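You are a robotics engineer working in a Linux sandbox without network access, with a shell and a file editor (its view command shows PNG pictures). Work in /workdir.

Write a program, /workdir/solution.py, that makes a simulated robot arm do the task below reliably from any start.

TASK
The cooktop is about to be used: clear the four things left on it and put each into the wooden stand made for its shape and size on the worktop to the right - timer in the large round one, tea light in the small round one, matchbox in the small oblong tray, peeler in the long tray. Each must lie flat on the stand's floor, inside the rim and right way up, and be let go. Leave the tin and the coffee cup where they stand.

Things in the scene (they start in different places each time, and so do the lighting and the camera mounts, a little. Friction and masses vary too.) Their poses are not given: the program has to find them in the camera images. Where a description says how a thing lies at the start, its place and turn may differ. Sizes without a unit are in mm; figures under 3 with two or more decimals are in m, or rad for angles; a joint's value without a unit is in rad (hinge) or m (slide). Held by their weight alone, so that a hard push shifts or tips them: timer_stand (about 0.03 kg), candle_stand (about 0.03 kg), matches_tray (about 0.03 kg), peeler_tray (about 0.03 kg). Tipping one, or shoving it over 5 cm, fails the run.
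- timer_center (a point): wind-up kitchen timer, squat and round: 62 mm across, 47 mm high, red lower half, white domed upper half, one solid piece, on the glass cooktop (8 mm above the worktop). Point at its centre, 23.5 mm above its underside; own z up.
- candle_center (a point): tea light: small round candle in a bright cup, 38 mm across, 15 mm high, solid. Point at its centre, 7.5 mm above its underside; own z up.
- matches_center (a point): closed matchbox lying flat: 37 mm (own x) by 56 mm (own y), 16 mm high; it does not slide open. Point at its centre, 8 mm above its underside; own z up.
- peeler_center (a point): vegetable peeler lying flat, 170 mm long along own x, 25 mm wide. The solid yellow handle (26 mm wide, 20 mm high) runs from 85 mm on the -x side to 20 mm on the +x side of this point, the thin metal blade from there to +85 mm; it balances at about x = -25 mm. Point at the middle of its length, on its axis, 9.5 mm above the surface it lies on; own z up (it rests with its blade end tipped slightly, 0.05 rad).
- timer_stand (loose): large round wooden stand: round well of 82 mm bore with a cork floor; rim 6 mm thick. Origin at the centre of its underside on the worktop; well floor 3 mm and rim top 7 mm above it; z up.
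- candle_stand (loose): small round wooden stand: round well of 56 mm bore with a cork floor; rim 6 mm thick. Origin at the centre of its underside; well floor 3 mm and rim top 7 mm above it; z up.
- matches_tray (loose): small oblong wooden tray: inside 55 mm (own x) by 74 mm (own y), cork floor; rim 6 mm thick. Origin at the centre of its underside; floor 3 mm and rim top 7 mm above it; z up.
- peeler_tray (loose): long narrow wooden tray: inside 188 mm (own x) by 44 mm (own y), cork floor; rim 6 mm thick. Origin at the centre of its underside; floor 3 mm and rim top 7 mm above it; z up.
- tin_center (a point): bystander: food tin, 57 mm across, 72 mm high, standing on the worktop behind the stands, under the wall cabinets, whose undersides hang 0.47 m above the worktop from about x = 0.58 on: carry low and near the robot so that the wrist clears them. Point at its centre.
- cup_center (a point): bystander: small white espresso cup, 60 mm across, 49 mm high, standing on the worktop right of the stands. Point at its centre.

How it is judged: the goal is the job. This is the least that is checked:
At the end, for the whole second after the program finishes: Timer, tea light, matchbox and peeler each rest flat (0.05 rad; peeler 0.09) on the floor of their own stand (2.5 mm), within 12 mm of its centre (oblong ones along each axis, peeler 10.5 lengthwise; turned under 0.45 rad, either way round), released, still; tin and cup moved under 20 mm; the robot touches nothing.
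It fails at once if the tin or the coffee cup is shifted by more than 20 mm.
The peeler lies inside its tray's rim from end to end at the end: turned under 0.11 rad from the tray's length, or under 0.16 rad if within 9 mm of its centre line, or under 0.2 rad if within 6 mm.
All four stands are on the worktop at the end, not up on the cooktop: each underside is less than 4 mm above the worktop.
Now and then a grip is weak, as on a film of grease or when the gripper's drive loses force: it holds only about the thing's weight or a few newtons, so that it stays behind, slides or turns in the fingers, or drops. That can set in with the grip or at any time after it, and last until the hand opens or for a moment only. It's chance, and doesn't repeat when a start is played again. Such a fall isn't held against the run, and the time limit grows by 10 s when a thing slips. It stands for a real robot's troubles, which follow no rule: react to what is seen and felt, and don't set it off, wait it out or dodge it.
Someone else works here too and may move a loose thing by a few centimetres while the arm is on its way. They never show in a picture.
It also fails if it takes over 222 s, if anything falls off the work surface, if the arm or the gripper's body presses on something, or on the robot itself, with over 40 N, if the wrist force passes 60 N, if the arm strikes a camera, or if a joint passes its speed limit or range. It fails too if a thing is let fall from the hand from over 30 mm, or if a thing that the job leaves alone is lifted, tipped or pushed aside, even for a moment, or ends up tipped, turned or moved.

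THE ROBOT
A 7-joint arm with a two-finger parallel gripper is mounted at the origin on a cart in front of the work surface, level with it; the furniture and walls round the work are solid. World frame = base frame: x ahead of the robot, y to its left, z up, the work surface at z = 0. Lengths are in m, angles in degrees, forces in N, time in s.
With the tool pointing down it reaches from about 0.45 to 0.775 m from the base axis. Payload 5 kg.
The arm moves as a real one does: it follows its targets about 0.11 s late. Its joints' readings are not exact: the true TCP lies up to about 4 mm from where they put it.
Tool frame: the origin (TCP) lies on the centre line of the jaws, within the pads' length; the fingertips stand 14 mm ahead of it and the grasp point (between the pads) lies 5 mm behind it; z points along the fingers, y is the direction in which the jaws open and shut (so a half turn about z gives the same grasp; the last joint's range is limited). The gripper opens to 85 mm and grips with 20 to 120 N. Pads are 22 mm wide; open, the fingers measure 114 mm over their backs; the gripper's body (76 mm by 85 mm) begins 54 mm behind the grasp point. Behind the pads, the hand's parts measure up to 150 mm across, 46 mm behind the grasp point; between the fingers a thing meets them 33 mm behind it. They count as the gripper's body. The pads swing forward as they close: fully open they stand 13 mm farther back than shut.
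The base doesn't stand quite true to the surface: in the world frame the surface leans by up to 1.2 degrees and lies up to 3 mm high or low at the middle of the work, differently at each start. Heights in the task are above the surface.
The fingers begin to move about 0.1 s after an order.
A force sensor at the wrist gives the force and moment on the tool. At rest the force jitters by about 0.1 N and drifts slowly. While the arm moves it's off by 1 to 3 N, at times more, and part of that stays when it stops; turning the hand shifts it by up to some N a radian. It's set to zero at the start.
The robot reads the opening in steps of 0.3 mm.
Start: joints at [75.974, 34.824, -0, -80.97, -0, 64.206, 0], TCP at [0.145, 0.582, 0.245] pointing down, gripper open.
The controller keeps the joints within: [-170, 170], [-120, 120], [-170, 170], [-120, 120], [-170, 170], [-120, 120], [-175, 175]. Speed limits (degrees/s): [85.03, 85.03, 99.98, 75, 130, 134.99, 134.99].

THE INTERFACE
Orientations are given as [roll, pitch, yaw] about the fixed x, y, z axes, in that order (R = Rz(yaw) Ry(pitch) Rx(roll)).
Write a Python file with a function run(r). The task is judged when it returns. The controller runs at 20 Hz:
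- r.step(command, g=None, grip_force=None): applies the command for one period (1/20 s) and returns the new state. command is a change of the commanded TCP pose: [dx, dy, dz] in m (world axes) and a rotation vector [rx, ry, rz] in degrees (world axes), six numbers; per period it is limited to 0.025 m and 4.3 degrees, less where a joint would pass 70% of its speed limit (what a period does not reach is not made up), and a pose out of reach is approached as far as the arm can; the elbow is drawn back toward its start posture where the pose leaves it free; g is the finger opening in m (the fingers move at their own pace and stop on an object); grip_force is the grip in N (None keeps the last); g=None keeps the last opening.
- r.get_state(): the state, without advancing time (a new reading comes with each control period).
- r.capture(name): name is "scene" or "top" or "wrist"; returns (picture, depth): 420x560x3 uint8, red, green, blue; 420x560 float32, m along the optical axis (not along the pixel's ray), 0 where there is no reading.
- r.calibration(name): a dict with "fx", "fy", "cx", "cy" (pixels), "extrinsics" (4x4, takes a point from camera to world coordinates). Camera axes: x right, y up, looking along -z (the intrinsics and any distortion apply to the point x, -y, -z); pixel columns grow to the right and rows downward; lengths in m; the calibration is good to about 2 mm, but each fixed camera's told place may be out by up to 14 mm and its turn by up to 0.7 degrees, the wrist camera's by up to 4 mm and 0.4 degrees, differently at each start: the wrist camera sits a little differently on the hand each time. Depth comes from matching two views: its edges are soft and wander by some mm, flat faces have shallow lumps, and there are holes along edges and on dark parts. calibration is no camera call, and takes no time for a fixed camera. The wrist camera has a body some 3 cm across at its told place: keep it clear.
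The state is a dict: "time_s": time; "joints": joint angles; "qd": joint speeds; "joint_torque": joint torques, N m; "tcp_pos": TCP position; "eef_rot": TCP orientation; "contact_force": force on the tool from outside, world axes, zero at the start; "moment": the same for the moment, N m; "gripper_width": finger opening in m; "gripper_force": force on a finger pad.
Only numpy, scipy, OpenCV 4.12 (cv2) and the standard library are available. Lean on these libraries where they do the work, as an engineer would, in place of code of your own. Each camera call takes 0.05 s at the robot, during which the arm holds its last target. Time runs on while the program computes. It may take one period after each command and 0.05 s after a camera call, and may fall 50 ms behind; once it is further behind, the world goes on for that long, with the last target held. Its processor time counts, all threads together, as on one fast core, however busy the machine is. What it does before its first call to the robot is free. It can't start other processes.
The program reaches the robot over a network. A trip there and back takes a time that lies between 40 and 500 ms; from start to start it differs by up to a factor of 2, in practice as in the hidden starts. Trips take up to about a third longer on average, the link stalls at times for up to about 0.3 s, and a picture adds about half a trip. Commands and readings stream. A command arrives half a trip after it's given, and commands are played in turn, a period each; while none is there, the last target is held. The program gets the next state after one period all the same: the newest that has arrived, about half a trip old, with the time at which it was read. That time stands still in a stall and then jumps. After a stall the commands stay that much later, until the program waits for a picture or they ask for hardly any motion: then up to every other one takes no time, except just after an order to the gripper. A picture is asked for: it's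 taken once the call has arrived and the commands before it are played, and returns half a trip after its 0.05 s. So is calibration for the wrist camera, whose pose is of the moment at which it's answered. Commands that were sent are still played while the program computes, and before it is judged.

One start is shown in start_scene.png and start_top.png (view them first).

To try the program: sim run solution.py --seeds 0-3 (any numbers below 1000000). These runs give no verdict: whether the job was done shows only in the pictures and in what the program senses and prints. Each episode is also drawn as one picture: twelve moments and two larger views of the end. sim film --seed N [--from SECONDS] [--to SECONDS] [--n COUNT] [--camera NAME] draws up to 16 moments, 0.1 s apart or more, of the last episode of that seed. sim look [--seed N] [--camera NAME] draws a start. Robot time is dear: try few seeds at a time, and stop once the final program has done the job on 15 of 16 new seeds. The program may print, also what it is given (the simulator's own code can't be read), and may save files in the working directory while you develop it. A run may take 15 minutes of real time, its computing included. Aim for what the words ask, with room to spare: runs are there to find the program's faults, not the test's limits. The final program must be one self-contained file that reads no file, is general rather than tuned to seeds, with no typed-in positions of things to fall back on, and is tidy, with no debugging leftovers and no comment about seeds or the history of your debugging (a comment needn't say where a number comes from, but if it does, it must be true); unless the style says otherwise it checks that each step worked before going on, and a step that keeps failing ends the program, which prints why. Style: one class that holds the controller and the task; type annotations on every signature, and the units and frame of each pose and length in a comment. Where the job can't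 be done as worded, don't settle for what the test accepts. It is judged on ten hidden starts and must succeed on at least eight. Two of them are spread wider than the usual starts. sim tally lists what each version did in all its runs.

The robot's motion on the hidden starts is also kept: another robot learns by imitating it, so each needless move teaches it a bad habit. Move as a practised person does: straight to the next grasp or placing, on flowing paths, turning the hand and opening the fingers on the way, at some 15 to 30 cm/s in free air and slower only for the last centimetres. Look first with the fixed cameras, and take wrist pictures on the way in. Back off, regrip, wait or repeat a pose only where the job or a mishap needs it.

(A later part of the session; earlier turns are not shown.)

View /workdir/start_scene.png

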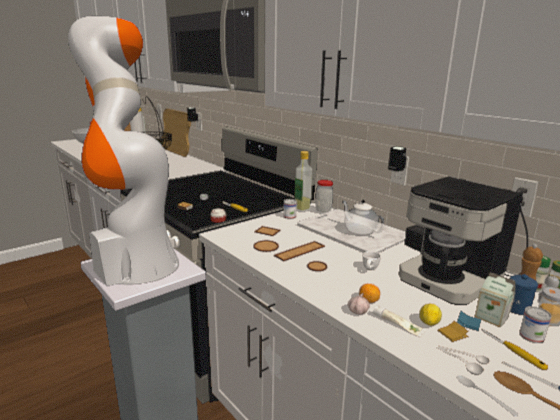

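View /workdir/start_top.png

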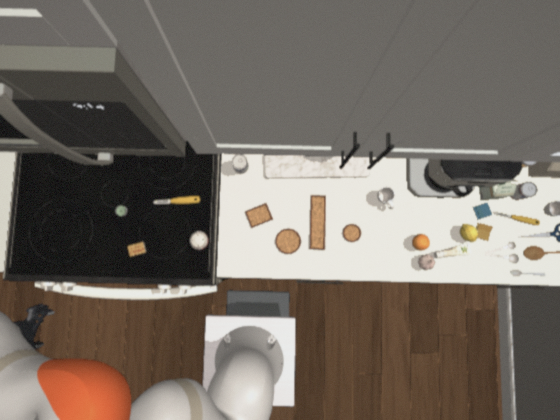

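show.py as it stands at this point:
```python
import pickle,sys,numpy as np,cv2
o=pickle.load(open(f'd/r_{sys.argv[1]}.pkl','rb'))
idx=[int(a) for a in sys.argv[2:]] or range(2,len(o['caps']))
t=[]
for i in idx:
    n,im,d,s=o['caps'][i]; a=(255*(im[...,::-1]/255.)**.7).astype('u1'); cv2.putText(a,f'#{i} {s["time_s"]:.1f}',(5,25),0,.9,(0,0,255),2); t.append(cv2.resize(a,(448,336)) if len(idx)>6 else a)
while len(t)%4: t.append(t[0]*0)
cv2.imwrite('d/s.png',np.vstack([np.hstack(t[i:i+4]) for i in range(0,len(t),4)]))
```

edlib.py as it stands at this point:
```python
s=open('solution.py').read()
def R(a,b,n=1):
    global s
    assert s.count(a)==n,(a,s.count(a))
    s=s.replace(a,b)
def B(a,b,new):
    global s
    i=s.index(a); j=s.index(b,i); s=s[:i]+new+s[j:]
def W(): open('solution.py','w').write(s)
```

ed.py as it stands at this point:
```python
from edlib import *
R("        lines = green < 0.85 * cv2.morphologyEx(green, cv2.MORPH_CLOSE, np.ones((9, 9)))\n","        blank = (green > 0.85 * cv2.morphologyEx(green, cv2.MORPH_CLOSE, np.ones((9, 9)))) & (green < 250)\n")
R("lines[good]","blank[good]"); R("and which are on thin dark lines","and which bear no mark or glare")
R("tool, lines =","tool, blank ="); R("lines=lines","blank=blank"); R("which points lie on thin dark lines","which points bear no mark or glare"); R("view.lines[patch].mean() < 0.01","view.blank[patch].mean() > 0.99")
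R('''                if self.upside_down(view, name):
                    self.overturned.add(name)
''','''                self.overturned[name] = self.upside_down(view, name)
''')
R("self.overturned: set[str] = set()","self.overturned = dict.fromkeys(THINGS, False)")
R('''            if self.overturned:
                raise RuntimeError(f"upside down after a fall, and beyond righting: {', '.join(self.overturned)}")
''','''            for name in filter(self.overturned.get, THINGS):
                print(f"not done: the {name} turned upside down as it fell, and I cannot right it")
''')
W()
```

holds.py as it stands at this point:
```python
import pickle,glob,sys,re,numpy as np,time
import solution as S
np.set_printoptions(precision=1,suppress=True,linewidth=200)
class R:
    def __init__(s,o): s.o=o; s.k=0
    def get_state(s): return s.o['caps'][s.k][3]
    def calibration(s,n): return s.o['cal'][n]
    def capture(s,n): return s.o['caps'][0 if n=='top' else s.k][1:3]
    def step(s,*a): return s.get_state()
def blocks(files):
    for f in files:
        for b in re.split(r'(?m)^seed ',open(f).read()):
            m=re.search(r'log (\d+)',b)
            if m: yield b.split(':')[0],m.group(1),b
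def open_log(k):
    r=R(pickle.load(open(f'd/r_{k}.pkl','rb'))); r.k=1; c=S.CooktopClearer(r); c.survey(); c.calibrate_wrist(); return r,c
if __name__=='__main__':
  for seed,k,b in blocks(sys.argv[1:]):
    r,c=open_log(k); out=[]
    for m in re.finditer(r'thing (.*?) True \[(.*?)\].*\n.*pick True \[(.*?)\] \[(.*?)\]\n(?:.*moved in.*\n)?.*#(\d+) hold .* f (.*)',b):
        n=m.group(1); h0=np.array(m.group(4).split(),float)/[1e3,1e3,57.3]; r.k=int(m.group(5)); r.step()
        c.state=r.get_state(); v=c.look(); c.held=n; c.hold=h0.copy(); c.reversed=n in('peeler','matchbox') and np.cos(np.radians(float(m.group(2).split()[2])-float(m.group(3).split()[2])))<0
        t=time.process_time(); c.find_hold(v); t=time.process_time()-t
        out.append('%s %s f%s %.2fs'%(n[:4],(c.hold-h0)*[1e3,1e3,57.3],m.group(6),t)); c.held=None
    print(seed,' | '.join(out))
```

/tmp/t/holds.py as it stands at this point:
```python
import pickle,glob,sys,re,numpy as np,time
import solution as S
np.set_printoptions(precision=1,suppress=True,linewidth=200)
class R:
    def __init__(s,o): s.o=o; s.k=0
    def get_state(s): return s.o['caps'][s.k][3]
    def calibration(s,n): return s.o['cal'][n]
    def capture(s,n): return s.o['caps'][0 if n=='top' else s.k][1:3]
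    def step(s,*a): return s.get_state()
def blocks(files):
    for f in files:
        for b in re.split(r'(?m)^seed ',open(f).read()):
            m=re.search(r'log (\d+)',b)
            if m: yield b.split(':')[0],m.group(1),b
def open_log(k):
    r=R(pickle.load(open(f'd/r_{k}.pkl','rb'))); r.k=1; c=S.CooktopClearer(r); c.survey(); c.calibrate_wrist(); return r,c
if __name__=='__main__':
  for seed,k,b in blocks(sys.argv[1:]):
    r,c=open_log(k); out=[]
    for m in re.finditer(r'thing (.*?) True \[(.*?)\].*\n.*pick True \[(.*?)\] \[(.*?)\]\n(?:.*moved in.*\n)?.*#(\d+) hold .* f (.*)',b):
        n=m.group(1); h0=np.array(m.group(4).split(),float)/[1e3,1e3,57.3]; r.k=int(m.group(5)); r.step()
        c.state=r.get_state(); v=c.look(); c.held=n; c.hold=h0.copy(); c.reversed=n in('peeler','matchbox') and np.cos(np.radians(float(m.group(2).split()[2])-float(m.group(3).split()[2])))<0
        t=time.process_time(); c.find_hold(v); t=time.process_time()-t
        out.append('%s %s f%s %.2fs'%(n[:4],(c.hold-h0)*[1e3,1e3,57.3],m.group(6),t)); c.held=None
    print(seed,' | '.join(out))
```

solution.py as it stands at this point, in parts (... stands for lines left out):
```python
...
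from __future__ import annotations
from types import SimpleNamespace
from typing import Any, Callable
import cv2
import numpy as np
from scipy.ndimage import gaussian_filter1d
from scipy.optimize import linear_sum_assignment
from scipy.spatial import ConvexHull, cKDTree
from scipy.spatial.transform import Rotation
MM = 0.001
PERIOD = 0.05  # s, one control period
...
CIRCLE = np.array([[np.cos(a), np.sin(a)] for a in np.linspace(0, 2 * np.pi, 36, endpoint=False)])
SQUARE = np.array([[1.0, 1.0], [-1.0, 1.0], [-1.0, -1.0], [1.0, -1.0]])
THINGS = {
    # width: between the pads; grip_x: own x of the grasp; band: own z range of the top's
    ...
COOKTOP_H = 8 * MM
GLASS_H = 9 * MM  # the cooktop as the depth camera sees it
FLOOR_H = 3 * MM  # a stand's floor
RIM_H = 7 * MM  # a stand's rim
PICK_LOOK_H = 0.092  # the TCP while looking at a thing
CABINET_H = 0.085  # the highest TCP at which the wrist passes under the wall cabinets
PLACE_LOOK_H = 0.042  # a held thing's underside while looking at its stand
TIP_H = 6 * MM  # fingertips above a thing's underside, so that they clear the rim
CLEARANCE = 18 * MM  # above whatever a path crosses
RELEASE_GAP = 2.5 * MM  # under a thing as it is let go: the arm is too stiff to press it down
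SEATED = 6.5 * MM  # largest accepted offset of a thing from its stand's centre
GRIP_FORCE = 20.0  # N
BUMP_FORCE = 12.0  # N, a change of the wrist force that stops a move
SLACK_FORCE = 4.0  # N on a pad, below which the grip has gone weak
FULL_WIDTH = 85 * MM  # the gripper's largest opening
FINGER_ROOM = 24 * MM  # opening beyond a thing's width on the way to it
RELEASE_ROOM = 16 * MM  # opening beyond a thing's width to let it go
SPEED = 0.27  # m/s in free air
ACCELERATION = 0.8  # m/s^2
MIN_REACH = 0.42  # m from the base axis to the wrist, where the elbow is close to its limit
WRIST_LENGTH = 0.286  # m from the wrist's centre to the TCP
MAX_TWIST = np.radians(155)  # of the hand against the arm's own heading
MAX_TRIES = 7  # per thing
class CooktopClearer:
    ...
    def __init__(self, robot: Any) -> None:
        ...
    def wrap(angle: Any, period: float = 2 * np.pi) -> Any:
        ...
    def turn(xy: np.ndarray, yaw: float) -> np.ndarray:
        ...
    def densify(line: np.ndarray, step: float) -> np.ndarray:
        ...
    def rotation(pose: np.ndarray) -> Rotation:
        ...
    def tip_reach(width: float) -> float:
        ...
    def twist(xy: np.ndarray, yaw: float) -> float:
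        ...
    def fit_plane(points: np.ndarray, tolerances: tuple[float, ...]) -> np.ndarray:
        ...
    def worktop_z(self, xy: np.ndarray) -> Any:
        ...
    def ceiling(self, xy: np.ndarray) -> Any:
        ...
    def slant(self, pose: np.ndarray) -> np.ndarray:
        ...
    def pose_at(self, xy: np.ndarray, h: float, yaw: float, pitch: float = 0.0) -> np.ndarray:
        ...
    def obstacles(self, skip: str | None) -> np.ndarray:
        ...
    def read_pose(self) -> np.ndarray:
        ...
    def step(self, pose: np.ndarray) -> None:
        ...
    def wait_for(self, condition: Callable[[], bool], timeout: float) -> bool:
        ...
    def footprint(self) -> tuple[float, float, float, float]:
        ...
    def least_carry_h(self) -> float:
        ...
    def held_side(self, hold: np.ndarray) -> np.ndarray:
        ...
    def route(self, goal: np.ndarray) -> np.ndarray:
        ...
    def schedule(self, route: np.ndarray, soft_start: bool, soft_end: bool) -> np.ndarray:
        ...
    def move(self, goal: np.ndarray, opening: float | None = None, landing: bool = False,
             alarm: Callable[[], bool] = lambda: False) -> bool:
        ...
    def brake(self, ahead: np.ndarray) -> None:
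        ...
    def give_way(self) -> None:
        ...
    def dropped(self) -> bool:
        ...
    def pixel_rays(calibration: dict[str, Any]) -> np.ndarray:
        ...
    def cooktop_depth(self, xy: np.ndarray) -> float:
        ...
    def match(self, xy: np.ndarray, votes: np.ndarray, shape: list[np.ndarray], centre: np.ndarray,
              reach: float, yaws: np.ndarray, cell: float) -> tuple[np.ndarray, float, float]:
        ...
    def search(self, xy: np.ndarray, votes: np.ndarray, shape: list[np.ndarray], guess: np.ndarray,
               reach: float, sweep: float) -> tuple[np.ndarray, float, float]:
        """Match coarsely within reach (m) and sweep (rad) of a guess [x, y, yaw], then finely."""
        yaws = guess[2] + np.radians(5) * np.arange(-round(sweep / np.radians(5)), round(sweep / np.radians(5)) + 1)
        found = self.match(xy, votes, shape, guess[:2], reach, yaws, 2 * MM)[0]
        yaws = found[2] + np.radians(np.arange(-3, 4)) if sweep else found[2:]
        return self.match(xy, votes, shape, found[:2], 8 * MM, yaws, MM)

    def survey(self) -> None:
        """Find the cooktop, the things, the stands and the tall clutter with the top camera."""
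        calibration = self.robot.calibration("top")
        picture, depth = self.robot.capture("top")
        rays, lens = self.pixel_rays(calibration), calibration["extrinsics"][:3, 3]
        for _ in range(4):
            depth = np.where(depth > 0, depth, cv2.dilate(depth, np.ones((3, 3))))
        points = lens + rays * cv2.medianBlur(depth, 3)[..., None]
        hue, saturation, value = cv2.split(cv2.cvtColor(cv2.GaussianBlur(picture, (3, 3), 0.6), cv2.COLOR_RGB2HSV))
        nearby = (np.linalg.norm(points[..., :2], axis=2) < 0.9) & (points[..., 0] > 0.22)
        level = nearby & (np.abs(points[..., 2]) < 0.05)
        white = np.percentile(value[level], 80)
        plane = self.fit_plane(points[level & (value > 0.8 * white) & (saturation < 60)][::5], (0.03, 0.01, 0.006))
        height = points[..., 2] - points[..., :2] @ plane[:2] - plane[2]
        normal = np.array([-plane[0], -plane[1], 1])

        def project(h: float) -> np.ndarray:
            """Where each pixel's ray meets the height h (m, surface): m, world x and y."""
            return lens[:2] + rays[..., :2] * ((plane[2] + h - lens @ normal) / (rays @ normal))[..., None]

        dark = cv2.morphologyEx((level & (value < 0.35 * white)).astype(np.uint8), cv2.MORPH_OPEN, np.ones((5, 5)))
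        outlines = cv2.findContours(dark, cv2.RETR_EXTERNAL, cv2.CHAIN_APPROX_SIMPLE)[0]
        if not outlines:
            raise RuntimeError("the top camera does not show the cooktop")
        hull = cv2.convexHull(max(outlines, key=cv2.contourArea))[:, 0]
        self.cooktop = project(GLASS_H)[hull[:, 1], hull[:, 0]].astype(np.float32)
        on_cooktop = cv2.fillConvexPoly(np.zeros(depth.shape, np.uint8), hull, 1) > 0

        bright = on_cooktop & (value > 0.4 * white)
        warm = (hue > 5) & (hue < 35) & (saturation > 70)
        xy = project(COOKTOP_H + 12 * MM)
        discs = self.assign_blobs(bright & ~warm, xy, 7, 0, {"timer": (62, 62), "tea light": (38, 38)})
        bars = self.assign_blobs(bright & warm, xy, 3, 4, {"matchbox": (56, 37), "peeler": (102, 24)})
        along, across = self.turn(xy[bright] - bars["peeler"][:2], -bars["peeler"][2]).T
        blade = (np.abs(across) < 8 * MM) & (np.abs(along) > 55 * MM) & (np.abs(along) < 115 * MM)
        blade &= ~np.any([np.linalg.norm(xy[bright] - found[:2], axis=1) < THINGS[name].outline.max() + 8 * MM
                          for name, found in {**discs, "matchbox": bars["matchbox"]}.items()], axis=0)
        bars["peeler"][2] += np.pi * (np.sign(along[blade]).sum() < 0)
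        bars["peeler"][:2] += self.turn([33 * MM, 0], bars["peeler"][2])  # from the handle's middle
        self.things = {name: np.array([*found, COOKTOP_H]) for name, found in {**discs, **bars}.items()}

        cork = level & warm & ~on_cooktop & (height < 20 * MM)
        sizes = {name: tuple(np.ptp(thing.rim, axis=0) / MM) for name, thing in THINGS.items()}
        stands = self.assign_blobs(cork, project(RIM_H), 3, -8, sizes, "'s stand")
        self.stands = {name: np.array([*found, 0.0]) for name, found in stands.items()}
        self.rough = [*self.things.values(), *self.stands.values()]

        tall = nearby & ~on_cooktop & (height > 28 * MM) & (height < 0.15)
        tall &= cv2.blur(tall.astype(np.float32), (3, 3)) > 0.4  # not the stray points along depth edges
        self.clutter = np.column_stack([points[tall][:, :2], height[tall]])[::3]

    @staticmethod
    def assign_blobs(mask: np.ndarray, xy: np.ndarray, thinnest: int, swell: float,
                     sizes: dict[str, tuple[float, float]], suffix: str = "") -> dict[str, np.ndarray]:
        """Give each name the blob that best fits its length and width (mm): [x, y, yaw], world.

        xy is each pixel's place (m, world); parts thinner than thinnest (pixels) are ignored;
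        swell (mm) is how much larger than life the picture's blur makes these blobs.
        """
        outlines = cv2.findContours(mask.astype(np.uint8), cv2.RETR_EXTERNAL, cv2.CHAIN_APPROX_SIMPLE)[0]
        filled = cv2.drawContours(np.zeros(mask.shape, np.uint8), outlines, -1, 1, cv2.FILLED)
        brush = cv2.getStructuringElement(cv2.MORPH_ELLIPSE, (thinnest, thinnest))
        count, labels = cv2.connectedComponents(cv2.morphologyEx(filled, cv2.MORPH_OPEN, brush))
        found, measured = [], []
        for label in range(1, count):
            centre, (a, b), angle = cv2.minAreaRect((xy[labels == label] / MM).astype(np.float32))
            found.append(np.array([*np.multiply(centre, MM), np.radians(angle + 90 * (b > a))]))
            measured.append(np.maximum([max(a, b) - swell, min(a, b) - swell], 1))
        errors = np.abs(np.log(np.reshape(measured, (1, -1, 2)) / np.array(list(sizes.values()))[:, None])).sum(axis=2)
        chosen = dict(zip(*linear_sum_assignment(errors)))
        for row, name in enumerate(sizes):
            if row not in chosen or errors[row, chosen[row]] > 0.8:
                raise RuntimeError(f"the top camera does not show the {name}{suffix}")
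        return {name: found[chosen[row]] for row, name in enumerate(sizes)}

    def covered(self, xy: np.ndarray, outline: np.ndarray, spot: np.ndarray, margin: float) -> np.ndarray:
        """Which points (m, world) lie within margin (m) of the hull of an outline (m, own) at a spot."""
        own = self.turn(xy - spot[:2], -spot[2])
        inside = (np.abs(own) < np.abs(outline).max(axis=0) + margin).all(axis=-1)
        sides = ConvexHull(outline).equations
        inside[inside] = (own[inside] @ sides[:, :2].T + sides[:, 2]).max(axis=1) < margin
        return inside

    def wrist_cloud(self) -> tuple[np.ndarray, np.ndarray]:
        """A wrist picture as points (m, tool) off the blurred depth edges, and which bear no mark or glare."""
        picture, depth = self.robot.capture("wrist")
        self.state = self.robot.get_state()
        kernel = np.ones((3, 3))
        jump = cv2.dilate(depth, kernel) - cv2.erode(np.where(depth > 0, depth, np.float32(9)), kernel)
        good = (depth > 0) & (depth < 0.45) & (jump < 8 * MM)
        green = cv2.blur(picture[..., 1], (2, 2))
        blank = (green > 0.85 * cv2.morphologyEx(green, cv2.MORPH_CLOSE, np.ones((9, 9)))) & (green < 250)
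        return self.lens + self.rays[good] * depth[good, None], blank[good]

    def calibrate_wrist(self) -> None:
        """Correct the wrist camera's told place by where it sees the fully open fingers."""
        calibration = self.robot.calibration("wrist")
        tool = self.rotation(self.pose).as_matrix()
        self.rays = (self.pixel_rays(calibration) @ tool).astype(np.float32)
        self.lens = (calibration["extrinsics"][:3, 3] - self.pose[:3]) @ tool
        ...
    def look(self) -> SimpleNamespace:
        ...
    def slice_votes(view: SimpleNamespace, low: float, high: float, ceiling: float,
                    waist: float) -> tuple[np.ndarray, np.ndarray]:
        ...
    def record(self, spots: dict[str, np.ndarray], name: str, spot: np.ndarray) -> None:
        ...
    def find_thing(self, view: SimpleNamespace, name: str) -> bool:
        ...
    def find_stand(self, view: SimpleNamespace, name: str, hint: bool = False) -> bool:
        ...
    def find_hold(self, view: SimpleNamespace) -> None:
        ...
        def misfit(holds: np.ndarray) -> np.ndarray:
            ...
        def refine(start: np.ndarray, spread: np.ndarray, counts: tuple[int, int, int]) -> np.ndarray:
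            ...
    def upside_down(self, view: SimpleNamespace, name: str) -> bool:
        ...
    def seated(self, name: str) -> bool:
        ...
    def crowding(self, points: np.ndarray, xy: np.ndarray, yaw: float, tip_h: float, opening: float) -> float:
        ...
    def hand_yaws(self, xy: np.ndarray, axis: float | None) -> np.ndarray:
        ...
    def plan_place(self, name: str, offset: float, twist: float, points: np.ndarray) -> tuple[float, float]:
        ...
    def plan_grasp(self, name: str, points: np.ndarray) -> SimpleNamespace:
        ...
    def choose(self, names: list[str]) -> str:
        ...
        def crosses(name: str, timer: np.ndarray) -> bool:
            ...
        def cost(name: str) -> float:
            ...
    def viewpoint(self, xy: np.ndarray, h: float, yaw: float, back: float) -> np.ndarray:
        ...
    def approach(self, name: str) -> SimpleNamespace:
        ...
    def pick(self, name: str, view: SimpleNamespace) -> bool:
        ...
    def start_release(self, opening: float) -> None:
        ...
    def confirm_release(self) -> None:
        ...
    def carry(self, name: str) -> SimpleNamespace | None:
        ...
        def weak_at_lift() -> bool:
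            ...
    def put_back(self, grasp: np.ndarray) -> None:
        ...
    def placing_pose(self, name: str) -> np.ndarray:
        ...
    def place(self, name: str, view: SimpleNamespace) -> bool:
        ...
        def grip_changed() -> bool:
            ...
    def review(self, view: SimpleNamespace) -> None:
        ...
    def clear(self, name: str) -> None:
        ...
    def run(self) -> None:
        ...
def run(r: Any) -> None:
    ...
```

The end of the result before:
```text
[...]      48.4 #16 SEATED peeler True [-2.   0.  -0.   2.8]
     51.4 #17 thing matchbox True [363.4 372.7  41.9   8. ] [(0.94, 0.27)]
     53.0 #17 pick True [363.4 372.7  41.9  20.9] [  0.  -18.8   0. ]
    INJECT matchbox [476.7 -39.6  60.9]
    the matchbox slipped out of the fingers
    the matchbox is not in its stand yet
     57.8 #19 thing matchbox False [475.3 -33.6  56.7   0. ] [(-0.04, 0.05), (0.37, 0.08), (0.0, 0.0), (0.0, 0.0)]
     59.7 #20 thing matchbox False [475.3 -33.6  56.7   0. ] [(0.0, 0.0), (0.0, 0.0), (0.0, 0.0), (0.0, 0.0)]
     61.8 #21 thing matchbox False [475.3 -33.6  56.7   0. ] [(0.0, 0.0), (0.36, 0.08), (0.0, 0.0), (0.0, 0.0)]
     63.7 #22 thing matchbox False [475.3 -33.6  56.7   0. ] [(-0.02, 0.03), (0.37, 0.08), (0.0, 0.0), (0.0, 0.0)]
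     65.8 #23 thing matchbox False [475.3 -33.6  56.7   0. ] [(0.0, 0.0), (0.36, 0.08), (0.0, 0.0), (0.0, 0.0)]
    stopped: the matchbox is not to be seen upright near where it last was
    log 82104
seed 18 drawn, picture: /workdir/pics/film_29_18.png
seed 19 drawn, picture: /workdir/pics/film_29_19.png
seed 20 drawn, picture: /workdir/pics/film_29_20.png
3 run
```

```bash
cd /workdir; python3 show.py 83492 15 16 17 18; cp d/s.png d/s1.png; python3 show.py 82104 18 19 21 22; python3 -c "
import cv2,numpy as np; cv2.imwrite('d/s.png',np.vstack([cv2.imread('d/s1.png'),cv2.imread('d/s.png')]))"
```

View /workdir/d/s.png

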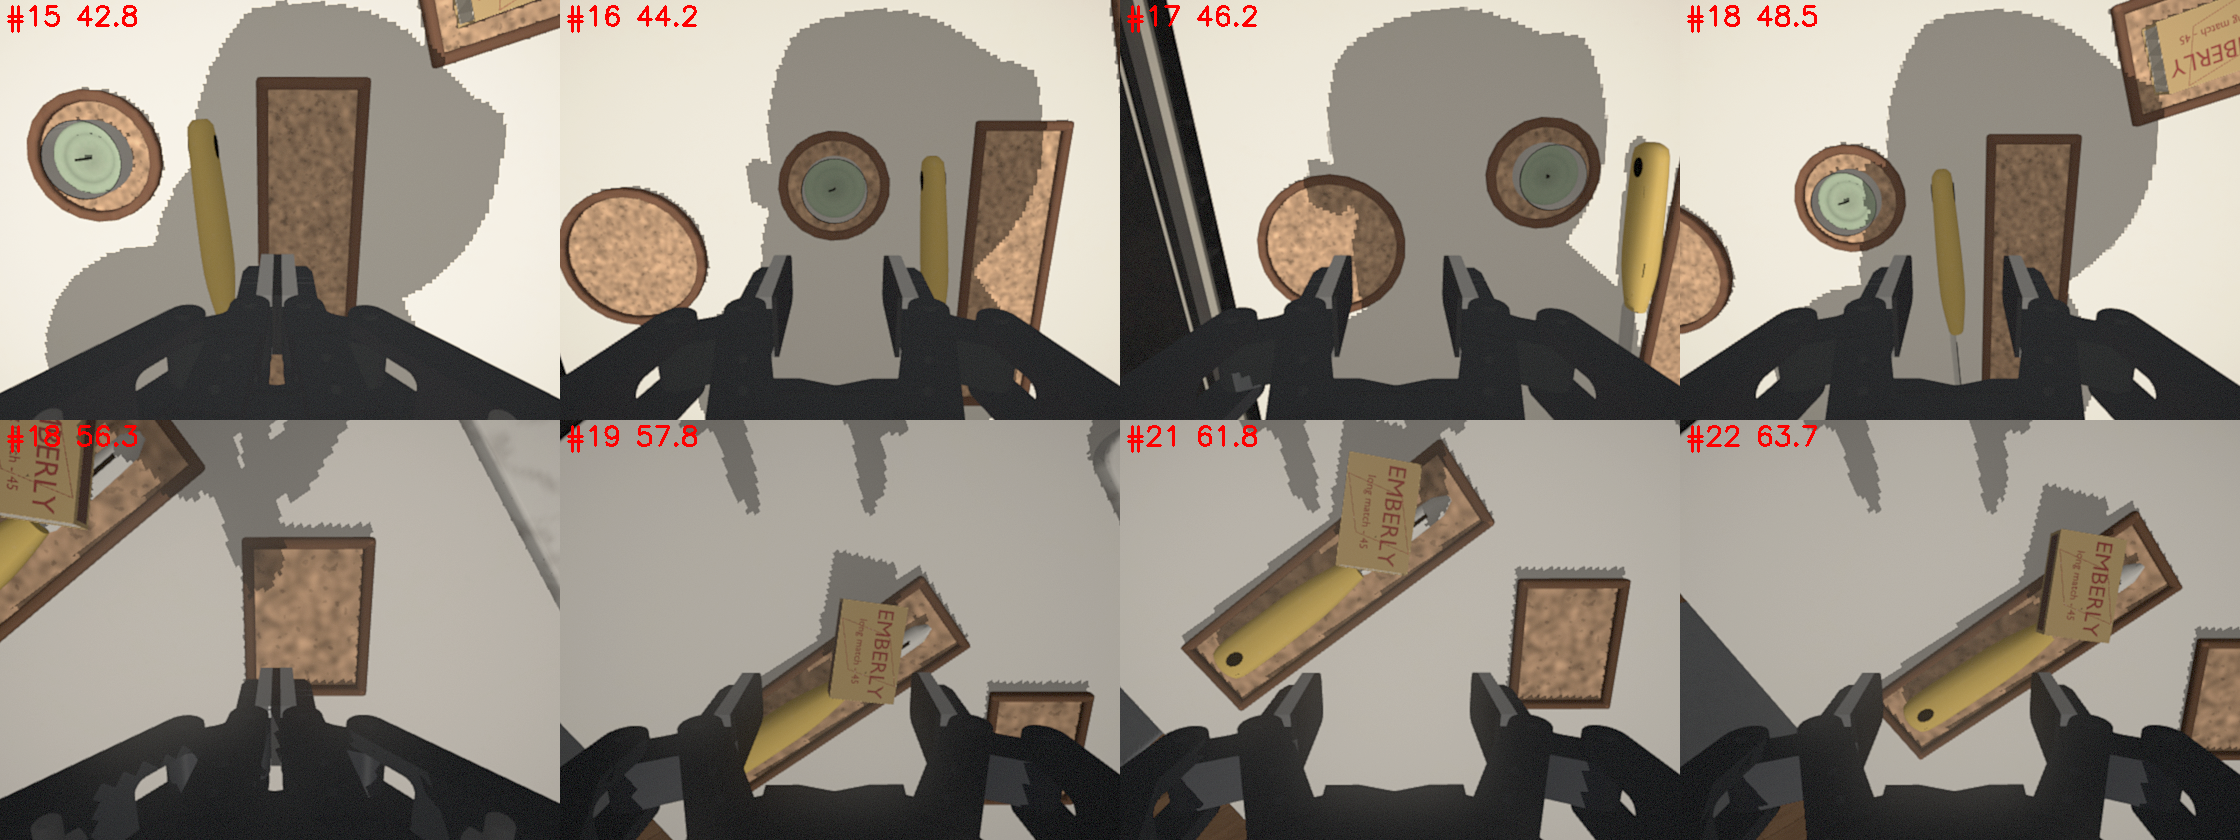

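```bash
cd /workdir; cat > ed.py <<'E'
from edlib import *
R("for h in (COOKTOP_H, FLOOR_H, 0.0)]","for h in (COOKTOP_H, FLOOR_H, 0.0, 16 * MM)]")
R('''            xy, votes = self.slice_votes(view, low, high, high + 20 * MM, h + thing.waist)
            for other in self.done - {name}:
                votes[self.covered(xy, THINGS[other].outline, self.things[other], 2 * MM)] = 0
''','''            xy, votes = self.slice_votes(points, view.lens, low, high, high + 20 * MM, h + thing.waist)
''')
R('''        best, spot = 0.45, None
''','''        points = view.points
        for other in self.done - {name}:  # so that a thing already put away is not taken for this one
            known, place = THINGS[other], self.things[other]
            top = place[3] + known.contour[:, 1].max() + 2 * MM
            points = points[~(self.covered(points[:, :2], known.outline, place, 2 * MM) & (points[:, 2] < top))]
        best, spot = 0.45, None
''')
R('''view: SimpleNamespace, low: float, high: float, ceiling: float,
                    waist''','''points: np.ndarray, lens: np.ndarray, low: float, high: float, ceiling: float,
                    waist''')
R('''"""Points (m, world x and y) and their votes for a top between low and high (m, surface).''','''"""Places (m, world) and votes of points seen from lens, for a top between low and high (m, surface).''')
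R("points = view.points[view.points[:, 2] < ceiling]","points = points[points[:, 2] < ceiling]")
R("(view.lens[2] - h)","(lens[2] - h)"); R("(view.lens[:2] - points","(lens[:2] - points")
R("self.slice_votes(view, RIM_H - 2.5 * MM, RIM_H + 3 * MM, RIM_H + 3 * MM, RIM_H)","self.slice_votes(view.points, view.lens, RIM_H - 2.5 * MM, RIM_H + 3 * MM, RIM_H + 3 * MM, RIM_H)")
R("white = np.percentile(value[level], 80)","black, white = np.percentile(value[level], [20, 80])  # the cooktop and the worktop\n        shade = (value - black) / (white - black)")
R("(value > 0.8 * white) & (saturation < 60)","(shade > 0.75)")
R("(value < 0.35 * white)","(shade < 0.2)")
R("bright = on_cooktop & (value > 0.4 * white)","bright = on_cooktop & (shade > 0.3) & (height < 0.08)")
R('''        cork = level & warm & ~on_cooktop & (height < 20 * MM)
''','''        raised = cv2.dilate((height > 25 * MM).astype(np.uint8), np.ones((5, 5))) > 0
        cork = level & warm & ~on_cooktop & ~raised
''')
W()
E
python3 ed.py; cat > tops.py <<'E'
import pickle,glob,numpy as np,cv2,scipy.optimize as so
import solution as S
from holds import R
E=[]; S.linear_sum_assignment=lambda e:(E.append(e),so.linear_sum_assignment(e))[1]
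T=[]
for f in sorted(glob.glob('d/r_*')):
    r=R(pickle.load(open(f,'rb'))); c=S.CooktopClearer(r); E.clear(); c.survey(); im=r.capture('top')[0]; hsv=cv2.cvtColor(cv2.GaussianBlur(im,(3,3),.6),cv2.COLOR_RGB2HSV); cal=r.calibration('top')
    def px(p):
        P=(np.array([*p[:2],.015])-cal['extrinsics'][:3,3])@cal['extrinsics'][:3,:3]; u=int(cal['cx']+cal['fx']*P[0]/-P[2]+.5);v=int(cal['cy']-cal['fy']*P[1]/-P[2]+.5); return np.median(hsv[v-2:v+3,u-2:u+3].reshape(-1,3),0).astype(int).tolist()
    print(f[4:-4].ljust(6),[e[so.linear_sum_assignment(e)].round(2).tolist() for e in E],[e.shape[1] for e in E],'cork',px(c.stands['timer']),'top',px([.62,-.2]),'glass',px([.4,.75]),'cand',px(c.things['tea light']),'mat',px(c.things['matchbox']),'tim',px(c.things['timer']), 'clut',c.clutter[:,2].max().round(2),c.clutter[c.clutter[:,1]>-.3,0].min().round(2))
    T.append(im[130:300,:450,::-1])
while len(T)%4:T.append(T[0]*0)
cv2.imwrite('d/a.png',np.vstack([np.hstack(T[i:i+4]) for i in range(0,len(T),4)]))
from holds import open_log
r,c=open_log(82104); c.done={'peeler'}; c.things['peeler']=np.array([.4424,-.0827,.045,.0028]); c.things['matchbox']=np.array([.475,-.034,1,0]); r.k=19; c.state=r.get_state(); print(c.find_thing(c.look(),'matchbox'),c.things['matchbox']*1e3)
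E
python3 tops.py
```

View /workdir/d/a.png

```text
20617  [[0.02, 0.32], [0.01, 0.0], [0.05, 0.05, 0.06, 0.07]] [2, 2, 7] cork [14, 117, 199] top [19, 17, 236] glass [30, 20, 26] cand [45, 48, 162] mat [16, 128, 194] tim [21, 23, 229] clut 0.13 0.69
2592   [[0.01, 0.27], [0.12, 0.08], [0.09, 0.12, 0.04, 0.04]] [2, 2, 5] cork [14, 111, 213] top [102, 5, 236] glass [36, 19, 27] cand [47, 48, 179] mat [16, 128, 210] tim [50, 4, 232] clut 0.15 0.67
27111  [[0.06, 0.12], [0.11, 0.12], [0.09, 0.08, 0.01, 0.05]] [2, 2, 5] cork [17, 110, 224] top [95, 7, 235] glass [15, 18, 28] cand [40, 56, 184] mat [15, 132, 216] tim [55, 6, 232] clut 0.14 0.67
3103   [[0.05, 0.17], [0.06, 0.06], [0.08, 0.14, 0.08, 0.04]] [2, 2, 5] cork [14, 110, 209] top [100, 2, 233] glass [15, 11, 24] cand [47, 46, 170] mat [15, 128, 200] tim [33, 10, 229] clut 0.14 0.66
39407  [[0.05, 0.12], [0.07, 0.06], [0.04, 0.14, 0.02, 0.05]] [2, 2, 4] cork [14, 98, 197] top [22, 13, 233] glass [20, 23, 33] cand [47, 44, 154] mat [17, 123, 175] tim [23, 19, 223] clut 0.14 0.68
45084  [[0.04, 0.25], [0.06, 0.05], [0.02, 0.08, 0.04, 0.04]] [2, 2, 5] cork [14, 108, 221] top [36, 16, 233] glass [30, 23, 35] cand [40, 55, 155] mat [15, 128, 193] tim [25, 33, 224] clut 0.15 0.66
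4671   [[0.05, 0.28], [0.08, 0.06], [0.04, 0.05, 0.06, 0.07]] [2, 2, 6] cork [14, 111, 193] top [18, 14, 236] glass [30, 12, 29] cand [46, 45, 154] mat [16, 124, 193] tim [20, 20, 230] clut 0.13 0.63
49382  [[0.02, 0.15], [0.11, 0.03], [0.07, 0.1, 0.0, 0.03]] [3, 2, 5] cork [19, 100, 226] top [107, 9, 238] glass [30, 18, 29] cand [42, 52, 183] mat [16, 127, 221] tim [90, 4, 232] clut 0.14 0.65
4977   [[0.04, 0.25], [0.05, 0.01], [0.04, 0.03, 0.05, 0.06]] [2, 2, 6] cork [14, 117, 207] top [19, 18, 237] glass [15, 18, 27] cand [44, 48, 158] mat [16, 127, 191] tim [20, 23, 233] clut 0.15 0.66
56546  [[0.06, 0.23], [0.05, 0.05], [0.04, 0.08, 0.02, 0.03]] [2, 2, 5] cork [16, 109, 224] top [110, 3, 235] glass [30, 20, 24] cand [45, 48, 176] mat [16, 127, 207] tim [39, 8, 232] clut 0.14 0.64
60693  [[0.08, 0.16], [0.07, 0.04], [0.01, 0.04, 0.1, 0.08]] [2, 2, 9] cork [14, 120, 215] top [21, 23, 237] glass [40, 21, 24] cand [42, 54, 158] mat [16, 129, 193] tim [21, 32, 233] clut 0.15 0.67
64867  [[0.02, 0.27], [0.1, 0.04], [0.07, 0.05, 0.03, 0.04]] [2, 2, 7] cork [15, 106, 218] top [19, 19, 236] glass [12, 25, 31] cand [44, 48, 147] mat [15, 125, 187] tim [20, 26, 230] clut 0.13 0.63
66464  [[0.06, 0.14], [0.03, 0.1], [0.07, 0.07, 0.01, 0.01]] [2, 2, 6] cork [14, 109, 222] top [60, 1, 233] glass [38, 19, 27] cand [49, 44, 169] mat [15, 126, 193] tim [30, 8, 232] clut 0.15 0.66
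74692  [[0.07, 0.16], [0.07, 0.07], [0.12, 0.19, 0.05, 0.02]] [2, 2, 5] cork [14, 93, 224] top [105, 4, 234] glass [30, 13, 38] cand [45, 48, 183] mat [17, 125, 214] tim [105, 4, 229] clut 0.14 0.66
78028  [[0.01, 0.27], [0.04, 0.08], [0.05, 0.09, 0.03, 0.02]] [2, 2, 4] cork [15, 108, 194] top [27, 12, 233] glass [15, 27, 34] cand [45, 47, 150] mat [15, 128, 178] tim [23, 19, 228] clut 0.15 0.66
82104  [[0.07, 0.17], [0.04, 0.06], [0.19, 0.2, 0.04, 0.05]] [2, 2, 5] cork [13, 88, 183] top [19, 19, 223] glass [30, 26, 26] cand [46, 46, 140] mat [15, 124, 167] tim [21, 25, 223] clut 0.14 0.65
83492  [[0.02, 0.25], [0.03, 0.03], [0.03, 0.04, 0.03, 0.04]] [2, 2, 4] cork [13, 114, 182] top [20, 20, 235] glass [15, 20, 26] cand [45, 49, 155] mat [16, 126, 187] tim [21, 28, 229] clut 0.14 0.67
84357  [[0.01, 0.17], [0.08, 0.06], [0.15, 0.21, 0.07, 0.01]] [2, 2, 4] cork [15, 92, 214] top [110, 3, 234] glass [15, 15, 30] cand [49, 41, 186] mat [16, 123, 214] tim [120, 2, 230] clut 0.14 0.64
True [488.  -68.  895.3  14. ]
```

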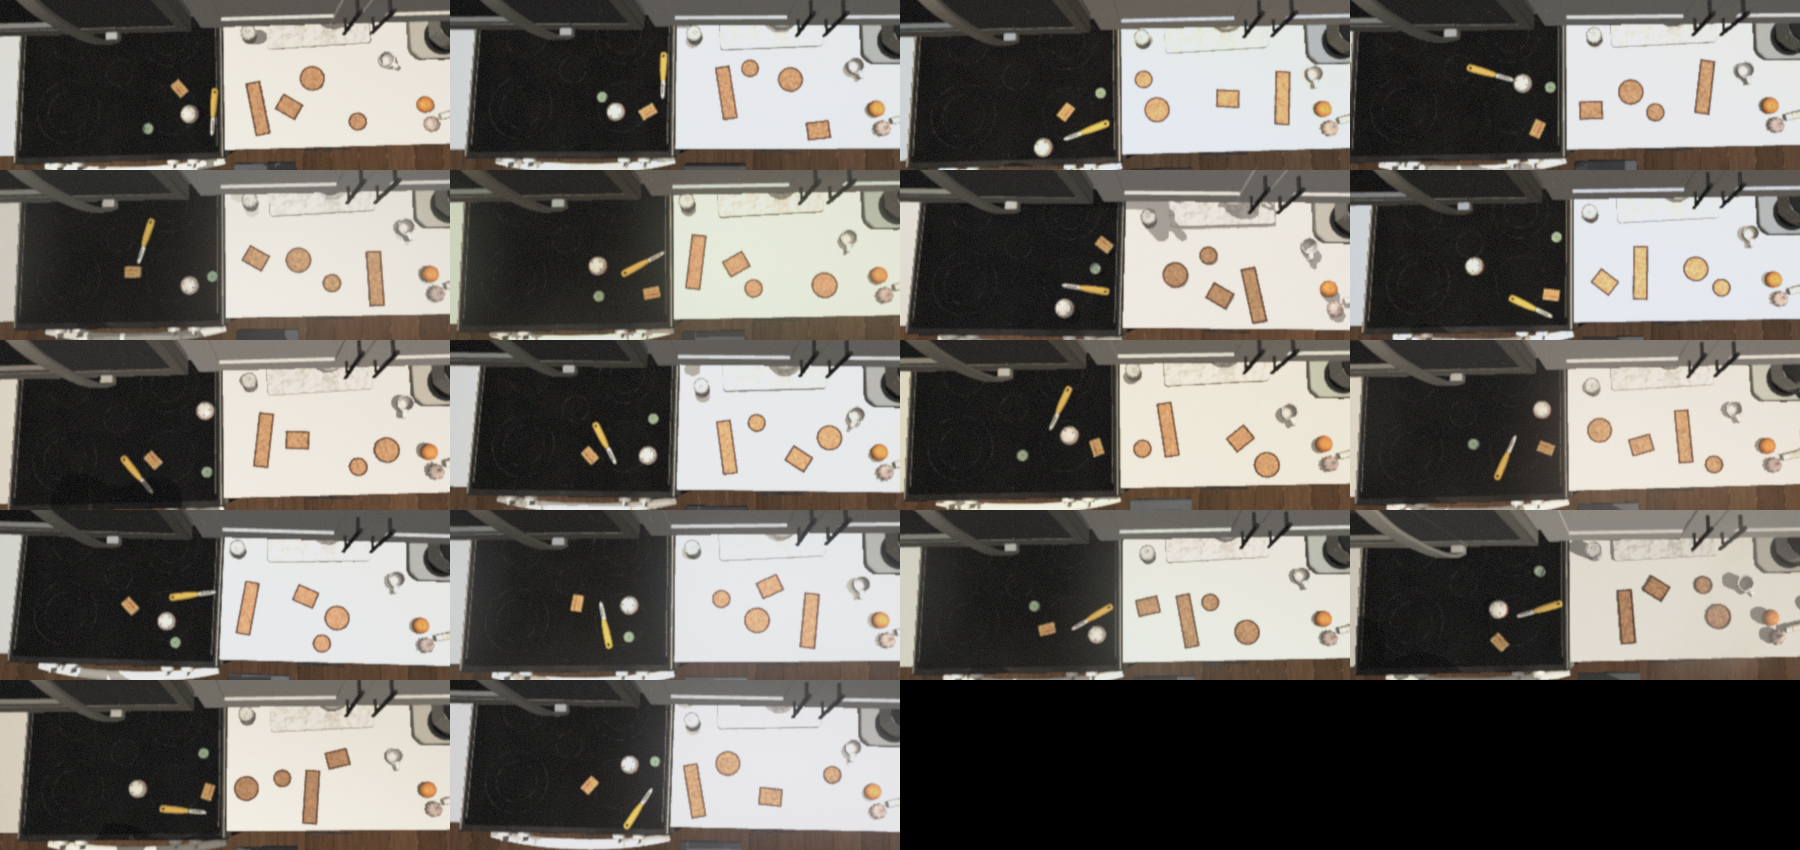

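```bash
cd /workdir; cat > ed.py <<'E'
from edlib import *
R("(shade > 0.3) & (height","(shade > 0.17) & (height")
R("        warm = (hue > 5) & (hue < 35) & (saturation > 70)\n","        orange = (hue > 5) & (hue < 32)\n        warm = orange & (saturation > 75)\n")
R("cork = level & warm & ~on","cork = level & orange & (saturation > 55) & ~on")
R("project(RIM_H), 3, -8,","project(RIM_H), 3, -5,"); R("xy, 3, 4, {","xy, 3, 6, {"); R("xy, 7, 0, {","xy, 7, 1, {")
R("np.sign(along[blade]).sum() < 0","np.sign(along[blade]) @ shade[bright][blade] < 0")
W()
E
python3 ed.py; cat > tops2.py <<'E'
import pickle,glob,numpy as np,cv2,scipy.optimize as so
import solution as S
from holds import R
E=[]; S.linear_sum_assignment=lambda e:(E.append(e),so.linear_sum_assignment(e))[1]
for f in sorted(glob.glob('d/r_*')):
    o=pickle.load(open(f,'rb')); r=R(o); c=S.CooktopClearer(r); E.clear(); c.survey(); out=[[e[so.linear_sum_assignment(e)].round(2).tolist() for e in E],[e.shape[1] for e in E]]
    n,im,d,s=o['caps'][0]
    for mode in range(3):
        a=im.astype(float)
        if mode==0: a[215:285,110:205]*=.55; a[200:280,250:380]*=.6
        if mode==1: a=a*.8+35
        if mode==2: a*=[1.05,.97,.88]
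        o['caps'][0]=(n,a.clip(0,255).astype('u1'),d,s); c2=S.CooktopClearer(r)
        try:
            c2.survey(); out.append((int(1e3*max(np.linalg.norm(A[k][:2]-B[k][:2]) for A,B in((c.things,c2.things),(c.stands,c2.stands)) for k in A))))
        except RuntimeError as e: out.append(str(e)[-20:])
    print(f[4:-4].ljust(6),*out, (c.things['peeler']*[1e3,1e3,57.3,0]).round())
E
python3 tops2.py
```

```text
20617  [[0.07, 0.1], [0.1, 0.06], [0.04, 0.09, 0.05, 0.06]] [3, 2, 7] 3 2 he tea light's stand [439. 163. 179.   0.]
2592   [[0.17, 0.1], [0.17, 0.02], [0.11, 0.15, 0.01, 0.01]] [2, 2, 5] 1 1 5 [550. 160. 181.   0.]
27111  [[0.09, 0.11], [0.17, 0.15], [0.12, 0.17, 0.09, 0.01]] [3, 2, 6] 2 2 6 [375. 244. 108.   0.]
3103   [[0.78, 0.11], [0.11, 0.13], [0.14, 0.18, 0.06, 0.02]] [2, 2, 5] 14 2 1 [561. 389. 255.   0.]
39407  [[0.15, 0.2], [0.19, 0.02], [0.1, 0.07, 0.01, 0.02]] [2, 2, 4] 3 1 5 [583. 421. 162.   0.]
45084  [[0.08, 0.01], [0.12, 0.09], [0.04, 0.07, 0.04, 0.04]] [3, 2, 5] 2 1 s not show the timer [474. 243. 296.   0.]
4671   [[0.14, 0.11], [0.15, 0.11], [0.04, 0.13, 0.05, 0.06]] [3, 2, 6] 2 1 377 [407. 259.  83.   0.]
49382  [[0.12, 0.12], [0.14, 0.07], [0.1, 0.15, 0.04, 0.09]] [3, 2, 6] 2 2 2 [346. 280. 242.   0.]
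4977   [[0.19, 0.02], [0.04, 0.09], [0.01, 0.06, 0.03, 0.04]] [2, 2, 7] 2 1 ow the timer's stand [370. 443. 221.   0.]
56546  [[0.13, 0.11], [0.12, 0.13], [0.08, 0.17, 0.01, 0.01]] [3, 2, 5] 1 1 3 [469. 396. 209.   0.]
60693  [[0.13, 0.06], [0.14, 0.06], [0.02, 0.05, 0.1, 0.09]] [2, 2, 9] 1 1 s not show the timer [569. 359. 154.   0.]
64867  [[0.21, 0.11], [0.15, 0.1], [0.05, 0.08, 0.04, 0.04]] [2, 2, 8] 1 1 ow the timer's stand [413. 355. 337.   0.]
66464  [[0.13, 0.19], [0.09, 0.16], [0.1, 0.15, 0.02, 0.02]] [4, 2, 6] 2 2 2 [521. 243. 278.   0.]
74692  [[0.1, 0.0], [0.13, 0.05], [0.12, 0.21, 0.05, 0.02]] [2, 2, 5] 1 1 5 [417. 377.  13.   0.]
78028  [[0.15, 0.12], [0.08, 0.07], [0.07, 0.12, 0.03, 0.01]] [3, 2, 4] 4 1 3 [462. 250. 119.   0.]
82104  [[0.13, 0.09], [0.11, 0.11], [0.14, 0.17, 0.04, 0.04]] [3, 2, 5] 3 2 ow the timer's stand [470. 218. 106.   0.]
83492  [[0.11, 0.09], [0.07, 0.13], [0.02, 0.12, 0.05, 0.03]] [3, 2, 5] 1 5 he tea light's stand [368. 293. 265.   0.]
84357  [[0.17, 0.16], [0.12, 0.13], [0.13, 0.23, 0.08, 0.04]] [3, 2, 4] 2 0 1 [347. 235. 329.   0.]
```

```bash
cd /workdir; cat > ed.py <<'E'
from edlib import *
B("    def survey(","    def covered(",'''    def survey(self) -> None:
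        """Find the cooktop, the things, the stands and the tall clutter with the top camera."""
        calibration = self.robot.calibration("top")
        picture, depth = self.robot.capture("top")
        rays, lens = self.pixel_rays(calibration), calibration["extrinsics"][:3, 3]
        for _ in range(4):
            depth = np.where(depth > 0, depth, cv2.dilate(depth, np.ones((3, 3))))
        points = lens + rays * cv2.medianBlur(depth, 3)[..., None]
        nearby = (np.linalg.norm(points[..., :2], axis=2) < 0.9) & (points[..., 0] > 0.22)
        level = nearby & (np.abs(points[..., 2]) < 0.05)

        picture = cv2.GaussianBlur(picture.astype(np.float32), (3, 3), 0.6)
        value = picture.max(axis=2)
        black, white = np.percentile(value[level], [20, 80])
        shade = (value - black) / (white - black)  # 0 on the cooktop, 1 on the worktop
        worktop = level & (shade > 0.75)
        hue, saturation, _ = cv2.split(cv2.cvtColor(picture / np.median(picture[worktop], axis=0), cv2.COLOR_RGB2HSV))
        orange = (hue > 8) & (hue < 64)  # degrees
        plane = self.fit_plane(points[worktop][::5], (0.03, 0.01, 0.006))
        height = points[..., 2] - points[..., :2] @ plane[:2] - plane[2]
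        normal = np.array([-plane[0], -plane[1], 1])

        def project(h: float) -> np.ndarray:
            """Where each pixel's ray meets the height h (m, surface): m, world x and y."""
            return lens[:2] + rays[..., :2] * ((plane[2] + h - lens @ normal) / (rays @ normal))[..., None]

        dark = cv2.morphologyEx((level & (shade < 0.2)).astype(np.uint8), cv2.MORPH_OPEN, np.ones((5, 5)))
        outlines = cv2.findContours(dark, cv2.RETR_EXTERNAL, cv2.CHAIN_APPROX_SIMPLE)[0]
        if not outlines:
            raise RuntimeError("the top camera does not show the cooktop")
        hull = cv2.convexHull(max(outlines, key=cv2.contourArea))[:, 0]
        self.cooktop = project(GLASS_H)[hull[:, 1], hull[:, 0]].astype(np.float32)
        on_cooktop = cv2.fillConvexPoly(np.zeros(depth.shape, np.uint8), hull, 1) > 0

        self.survey_things(np.where(on_cooktop & (height < 0.08), shade, 0), orange & (saturation > 0.27),
                           project(COOKTOP_H + 12 * MM))
        raised = cv2.dilate((height > 25 * MM).astype(np.uint8), np.ones((5, 5))) > 0
        corks = [level & orange & (saturation > least) & ~on_cooktop & ~raised for least in (0.12, 0.18, 0.26)]
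        sizes = {name: tuple(np.ptp(thing.rim, axis=0) / MM - 3) for name, thing in THINGS.items()}
        stands = self.assign_blobs(corks, project(RIM_H), 3, sizes, "the four stands")
        self.stands = {name: np.array([*found, 0.0]) for name, found in stands.items()}
        self.rough = [*self.things.values(), *self.stands.values()]

        tall = nearby & ~on_cooktop & (height > 28 * MM) & (height < 0.15)
        tall &= cv2.blur(tall.astype(np.float32), (3, 3)) > 0.4  # not the stray points along depth edges
        self.clutter = np.column_stack([points[tall][:, :2], height[tall]])[::3]

    def survey_things(self, shade: np.ndarray, yellow: np.ndarray, xy: np.ndarray) -> None:
        """Find the things from each top pixel's shade on the cooktop, its colour and its place (m, world)."""
        bright = [shade > least for least in (0.17, 0.25, 0.35, 0.45)]
        found = self.assign_blobs([mask & ~yellow for mask in bright], xy, 7,
                                  {"timer": (62, 62), "tea light": (36, 36)}, "the timer and the tea light")
        found |= self.assign_blobs([mask & yellow for mask in bright], xy, 3,
                                   {"matchbox": (59, 40), "peeler": (105, 27)}, "the matchbox and the peeler")
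        handle = found.pop("peeler")
        xy, shade = xy[bright[0]], shade[bright[0]]
        along, across = self.turn(xy - handle[:2], -handle[2]).T
        blade = (np.abs(across) < 8 * MM) & (np.abs(along) > 55 * MM) & (np.abs(along) < 115 * MM)
        for name, spot in found.items():
            blade &= ~self.covered(xy, THINGS[name].outline, spot, 8 * MM)
        yaw = handle[2] + np.pi * (np.sign(along[blade]) @ shade[blade] < 0)
        found["peeler"] = np.array([*(handle[:2] + self.turn([33 * MM, 0], yaw)), yaw])
        self.things = {name: np.array([*spot, COOKTOP_H]) for name, spot in found.items()}

    @staticmethod
    def assign_blobs(masks: list[np.ndarray], xy: np.ndarray, thinnest: int, sizes: dict[str, tuple[float, float]],
                     what: str) -> dict[str, np.ndarray]:
        """Give each name the blob that fits its length and width (mm), in the mask where they fit best.

        xy is each pixel's place (m, world); parts thinner than thinnest (pixels) are ignored.
        Returns each blob's [x, y, yaw] (m, rad, world).
        """
        brush = cv2.getStructuringElement(cv2.MORPH_ELLIPSE, (thinnest, thinnest))
        best, least_error = None, 0.8
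        for mask in masks:
            outlines = cv2.findContours(mask.astype(np.uint8), cv2.RETR_EXTERNAL, cv2.CHAIN_APPROX_SIMPLE)[0]
            filled = cv2.drawContours(np.zeros(mask.shape, np.uint8), outlines, -1, 1, cv2.FILLED)
            solid = cv2.morphologyEx(filled, cv2.MORPH_OPEN, brush)
            found, measured = [], []
            for blob in cv2.findContours(solid, cv2.RETR_EXTERNAL, cv2.CHAIN_APPROX_SIMPLE)[0]:
                centre, (a, b), angle = cv2.minAreaRect((xy[blob[:, 0, 1], blob[:, 0, 0]] / MM).astype(np.float32))
                found.append(np.array([*np.multiply(centre, MM), np.radians(angle + 90 * (b > a))]))
                measured.append([max(a, b, 1), max(min(a, b), 1)])
            if len(found) < len(sizes):
                continue
            errors = np.abs(np.log(np.array(measured) / np.array(list(sizes.values()))[:, None])).sum(axis=2)
            rows, columns = linear_sum_assignment(errors)
            if errors[rows, columns].max() < least_error:
                least_error = errors[rows, columns].max()
                best = {name: found[column] for name, column in zip(sizes, columns)}
        if best is None:
            raise RuntimeError(f"the top camera does not show {what}")
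        return best

''')
W()
E
python3 ed.py; sed -i 's/out=\[\[e\[so.*$/out=[[round(float(e[so.linear_sum_assignment(e)].max()),2) for e in E]]/' tops2.py; python3 tops2.py
```

```text
20617  [0.18, 0.11, 0.22, 0.5, 0.21, 0.14, 0.09, 0.15, 0.06, 0.16, 0.24] 3 2 0 [437. 165. 179.   0.]
2592   [0.17, 0.12, 0.21, 0.42, 0.27, 0.18, 0.1, 0.04, 0.1, 0.13, 0.29] 2 1 1 [548. 158. 181.   0.]
27111  [0.11, 0.06, 0.16, 0.31, 0.27, 0.19, 0.1, 0.02, 0.11, 0.19, 0.25] 3 2 0 [373. 244. 110.   0.]
3103   [0.8, 0.1, 0.15, 0.37, 0.24, 0.15, 0.05, 0.07, 0.08, 0.2, 0.27] 4 1 0 [558. 389. 253.   0.]
39407  [0.35, 0.07, 0.05, 0.46, 0.19, 0.08, 0.09, 0.19, 0.13, 0.15, 0.38] 2 1 0 [582. 422. 162.   0.]
45084  [0.16, 0.06, 0.29, 0.54, 0.23, 0.17, 0.04, 0.12, 0.06, 0.19, 0.31] 2 1 0 [473. 242. 296.   0.]
4671   [0.17, 0.09, 0.32, 0.43, 0.26, 0.15, 0.07, 0.07, 0.07, 0.2, 0.26] 4 1 1 [407. 260.  83.   0.]
49382  [0.15, 0.1, 0.11, 0.27, 0.25, 0.19, 0.1, 0.08, 0.1, 0.21, 0.23] 2 1 0 [346. 279. 243.   0.]
4977   [0.22, 0.11, 0.25, 0.37, 0.18, 0.09, 0.06, 0.12, 0.09, 0.16, 0.27] 4 1 2 [370. 443. 221.   0.]
56546  [0.16, 0.1, 0.16, 0.28, 0.24, 0.12, 0.09, 0.07, 0.07, 0.15, 0.25] 2 0 1 [468. 396. 209.   0.]
60693  [0.22, 0.08, 0.06, 0.36, 0.21, 0.16, 0.03, 0.1, 0.08, 0.18, 0.25] 2 1 1 [568. 359. 154.   0.]
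64867  [0.24, 0.08, 0.32, 0.44, 0.22, 0.15, 0.03, 0.1, 0.08, 0.18, 0.33] 1 1 1 [415. 355. 338.   0.]
66464  [0.18, 0.06, 0.11, 0.34, 0.24, 0.17, 0.04, 0.08, 0.16, 0.19, 0.22] 2 1 1 [521. 241. 278.   0.]
74692  [0.16, 0.09, 0.24, 0.36, 0.24, 0.16, 0.06, 0.06, 0.11, 0.2, 0.3] 1 2 1 [419. 378.  13.   0.]
78028  [0.18, 0.11, 0.29, 0.56, 0.19, 0.16, 0.05, 0.1, 0.18, 0.2, 0.38] 5 1 1 [462. 252. 119.   0.]
82104  [0.21, 0.14, 0.17, 0.67, 0.22, 0.12, 0.03, 0.13, 0.13, 0.31, 0.59] 1 1 2 [468. 218. 108.   0.]
83492  [0.14, 0.08, 0.26, 0.45, 0.23, 0.09, 0.02, 0.1, 0.07, 0.19, 0.32] 1 2 1 [368. 293. 264.   0.]
84357  [0.32, 0.13, 0.11, 0.38, 0.24, 0.17, 0.06, 0.04, 0.14, 0.26, 0.35] 4 1 2 [349. 235. 329.   0.]
```

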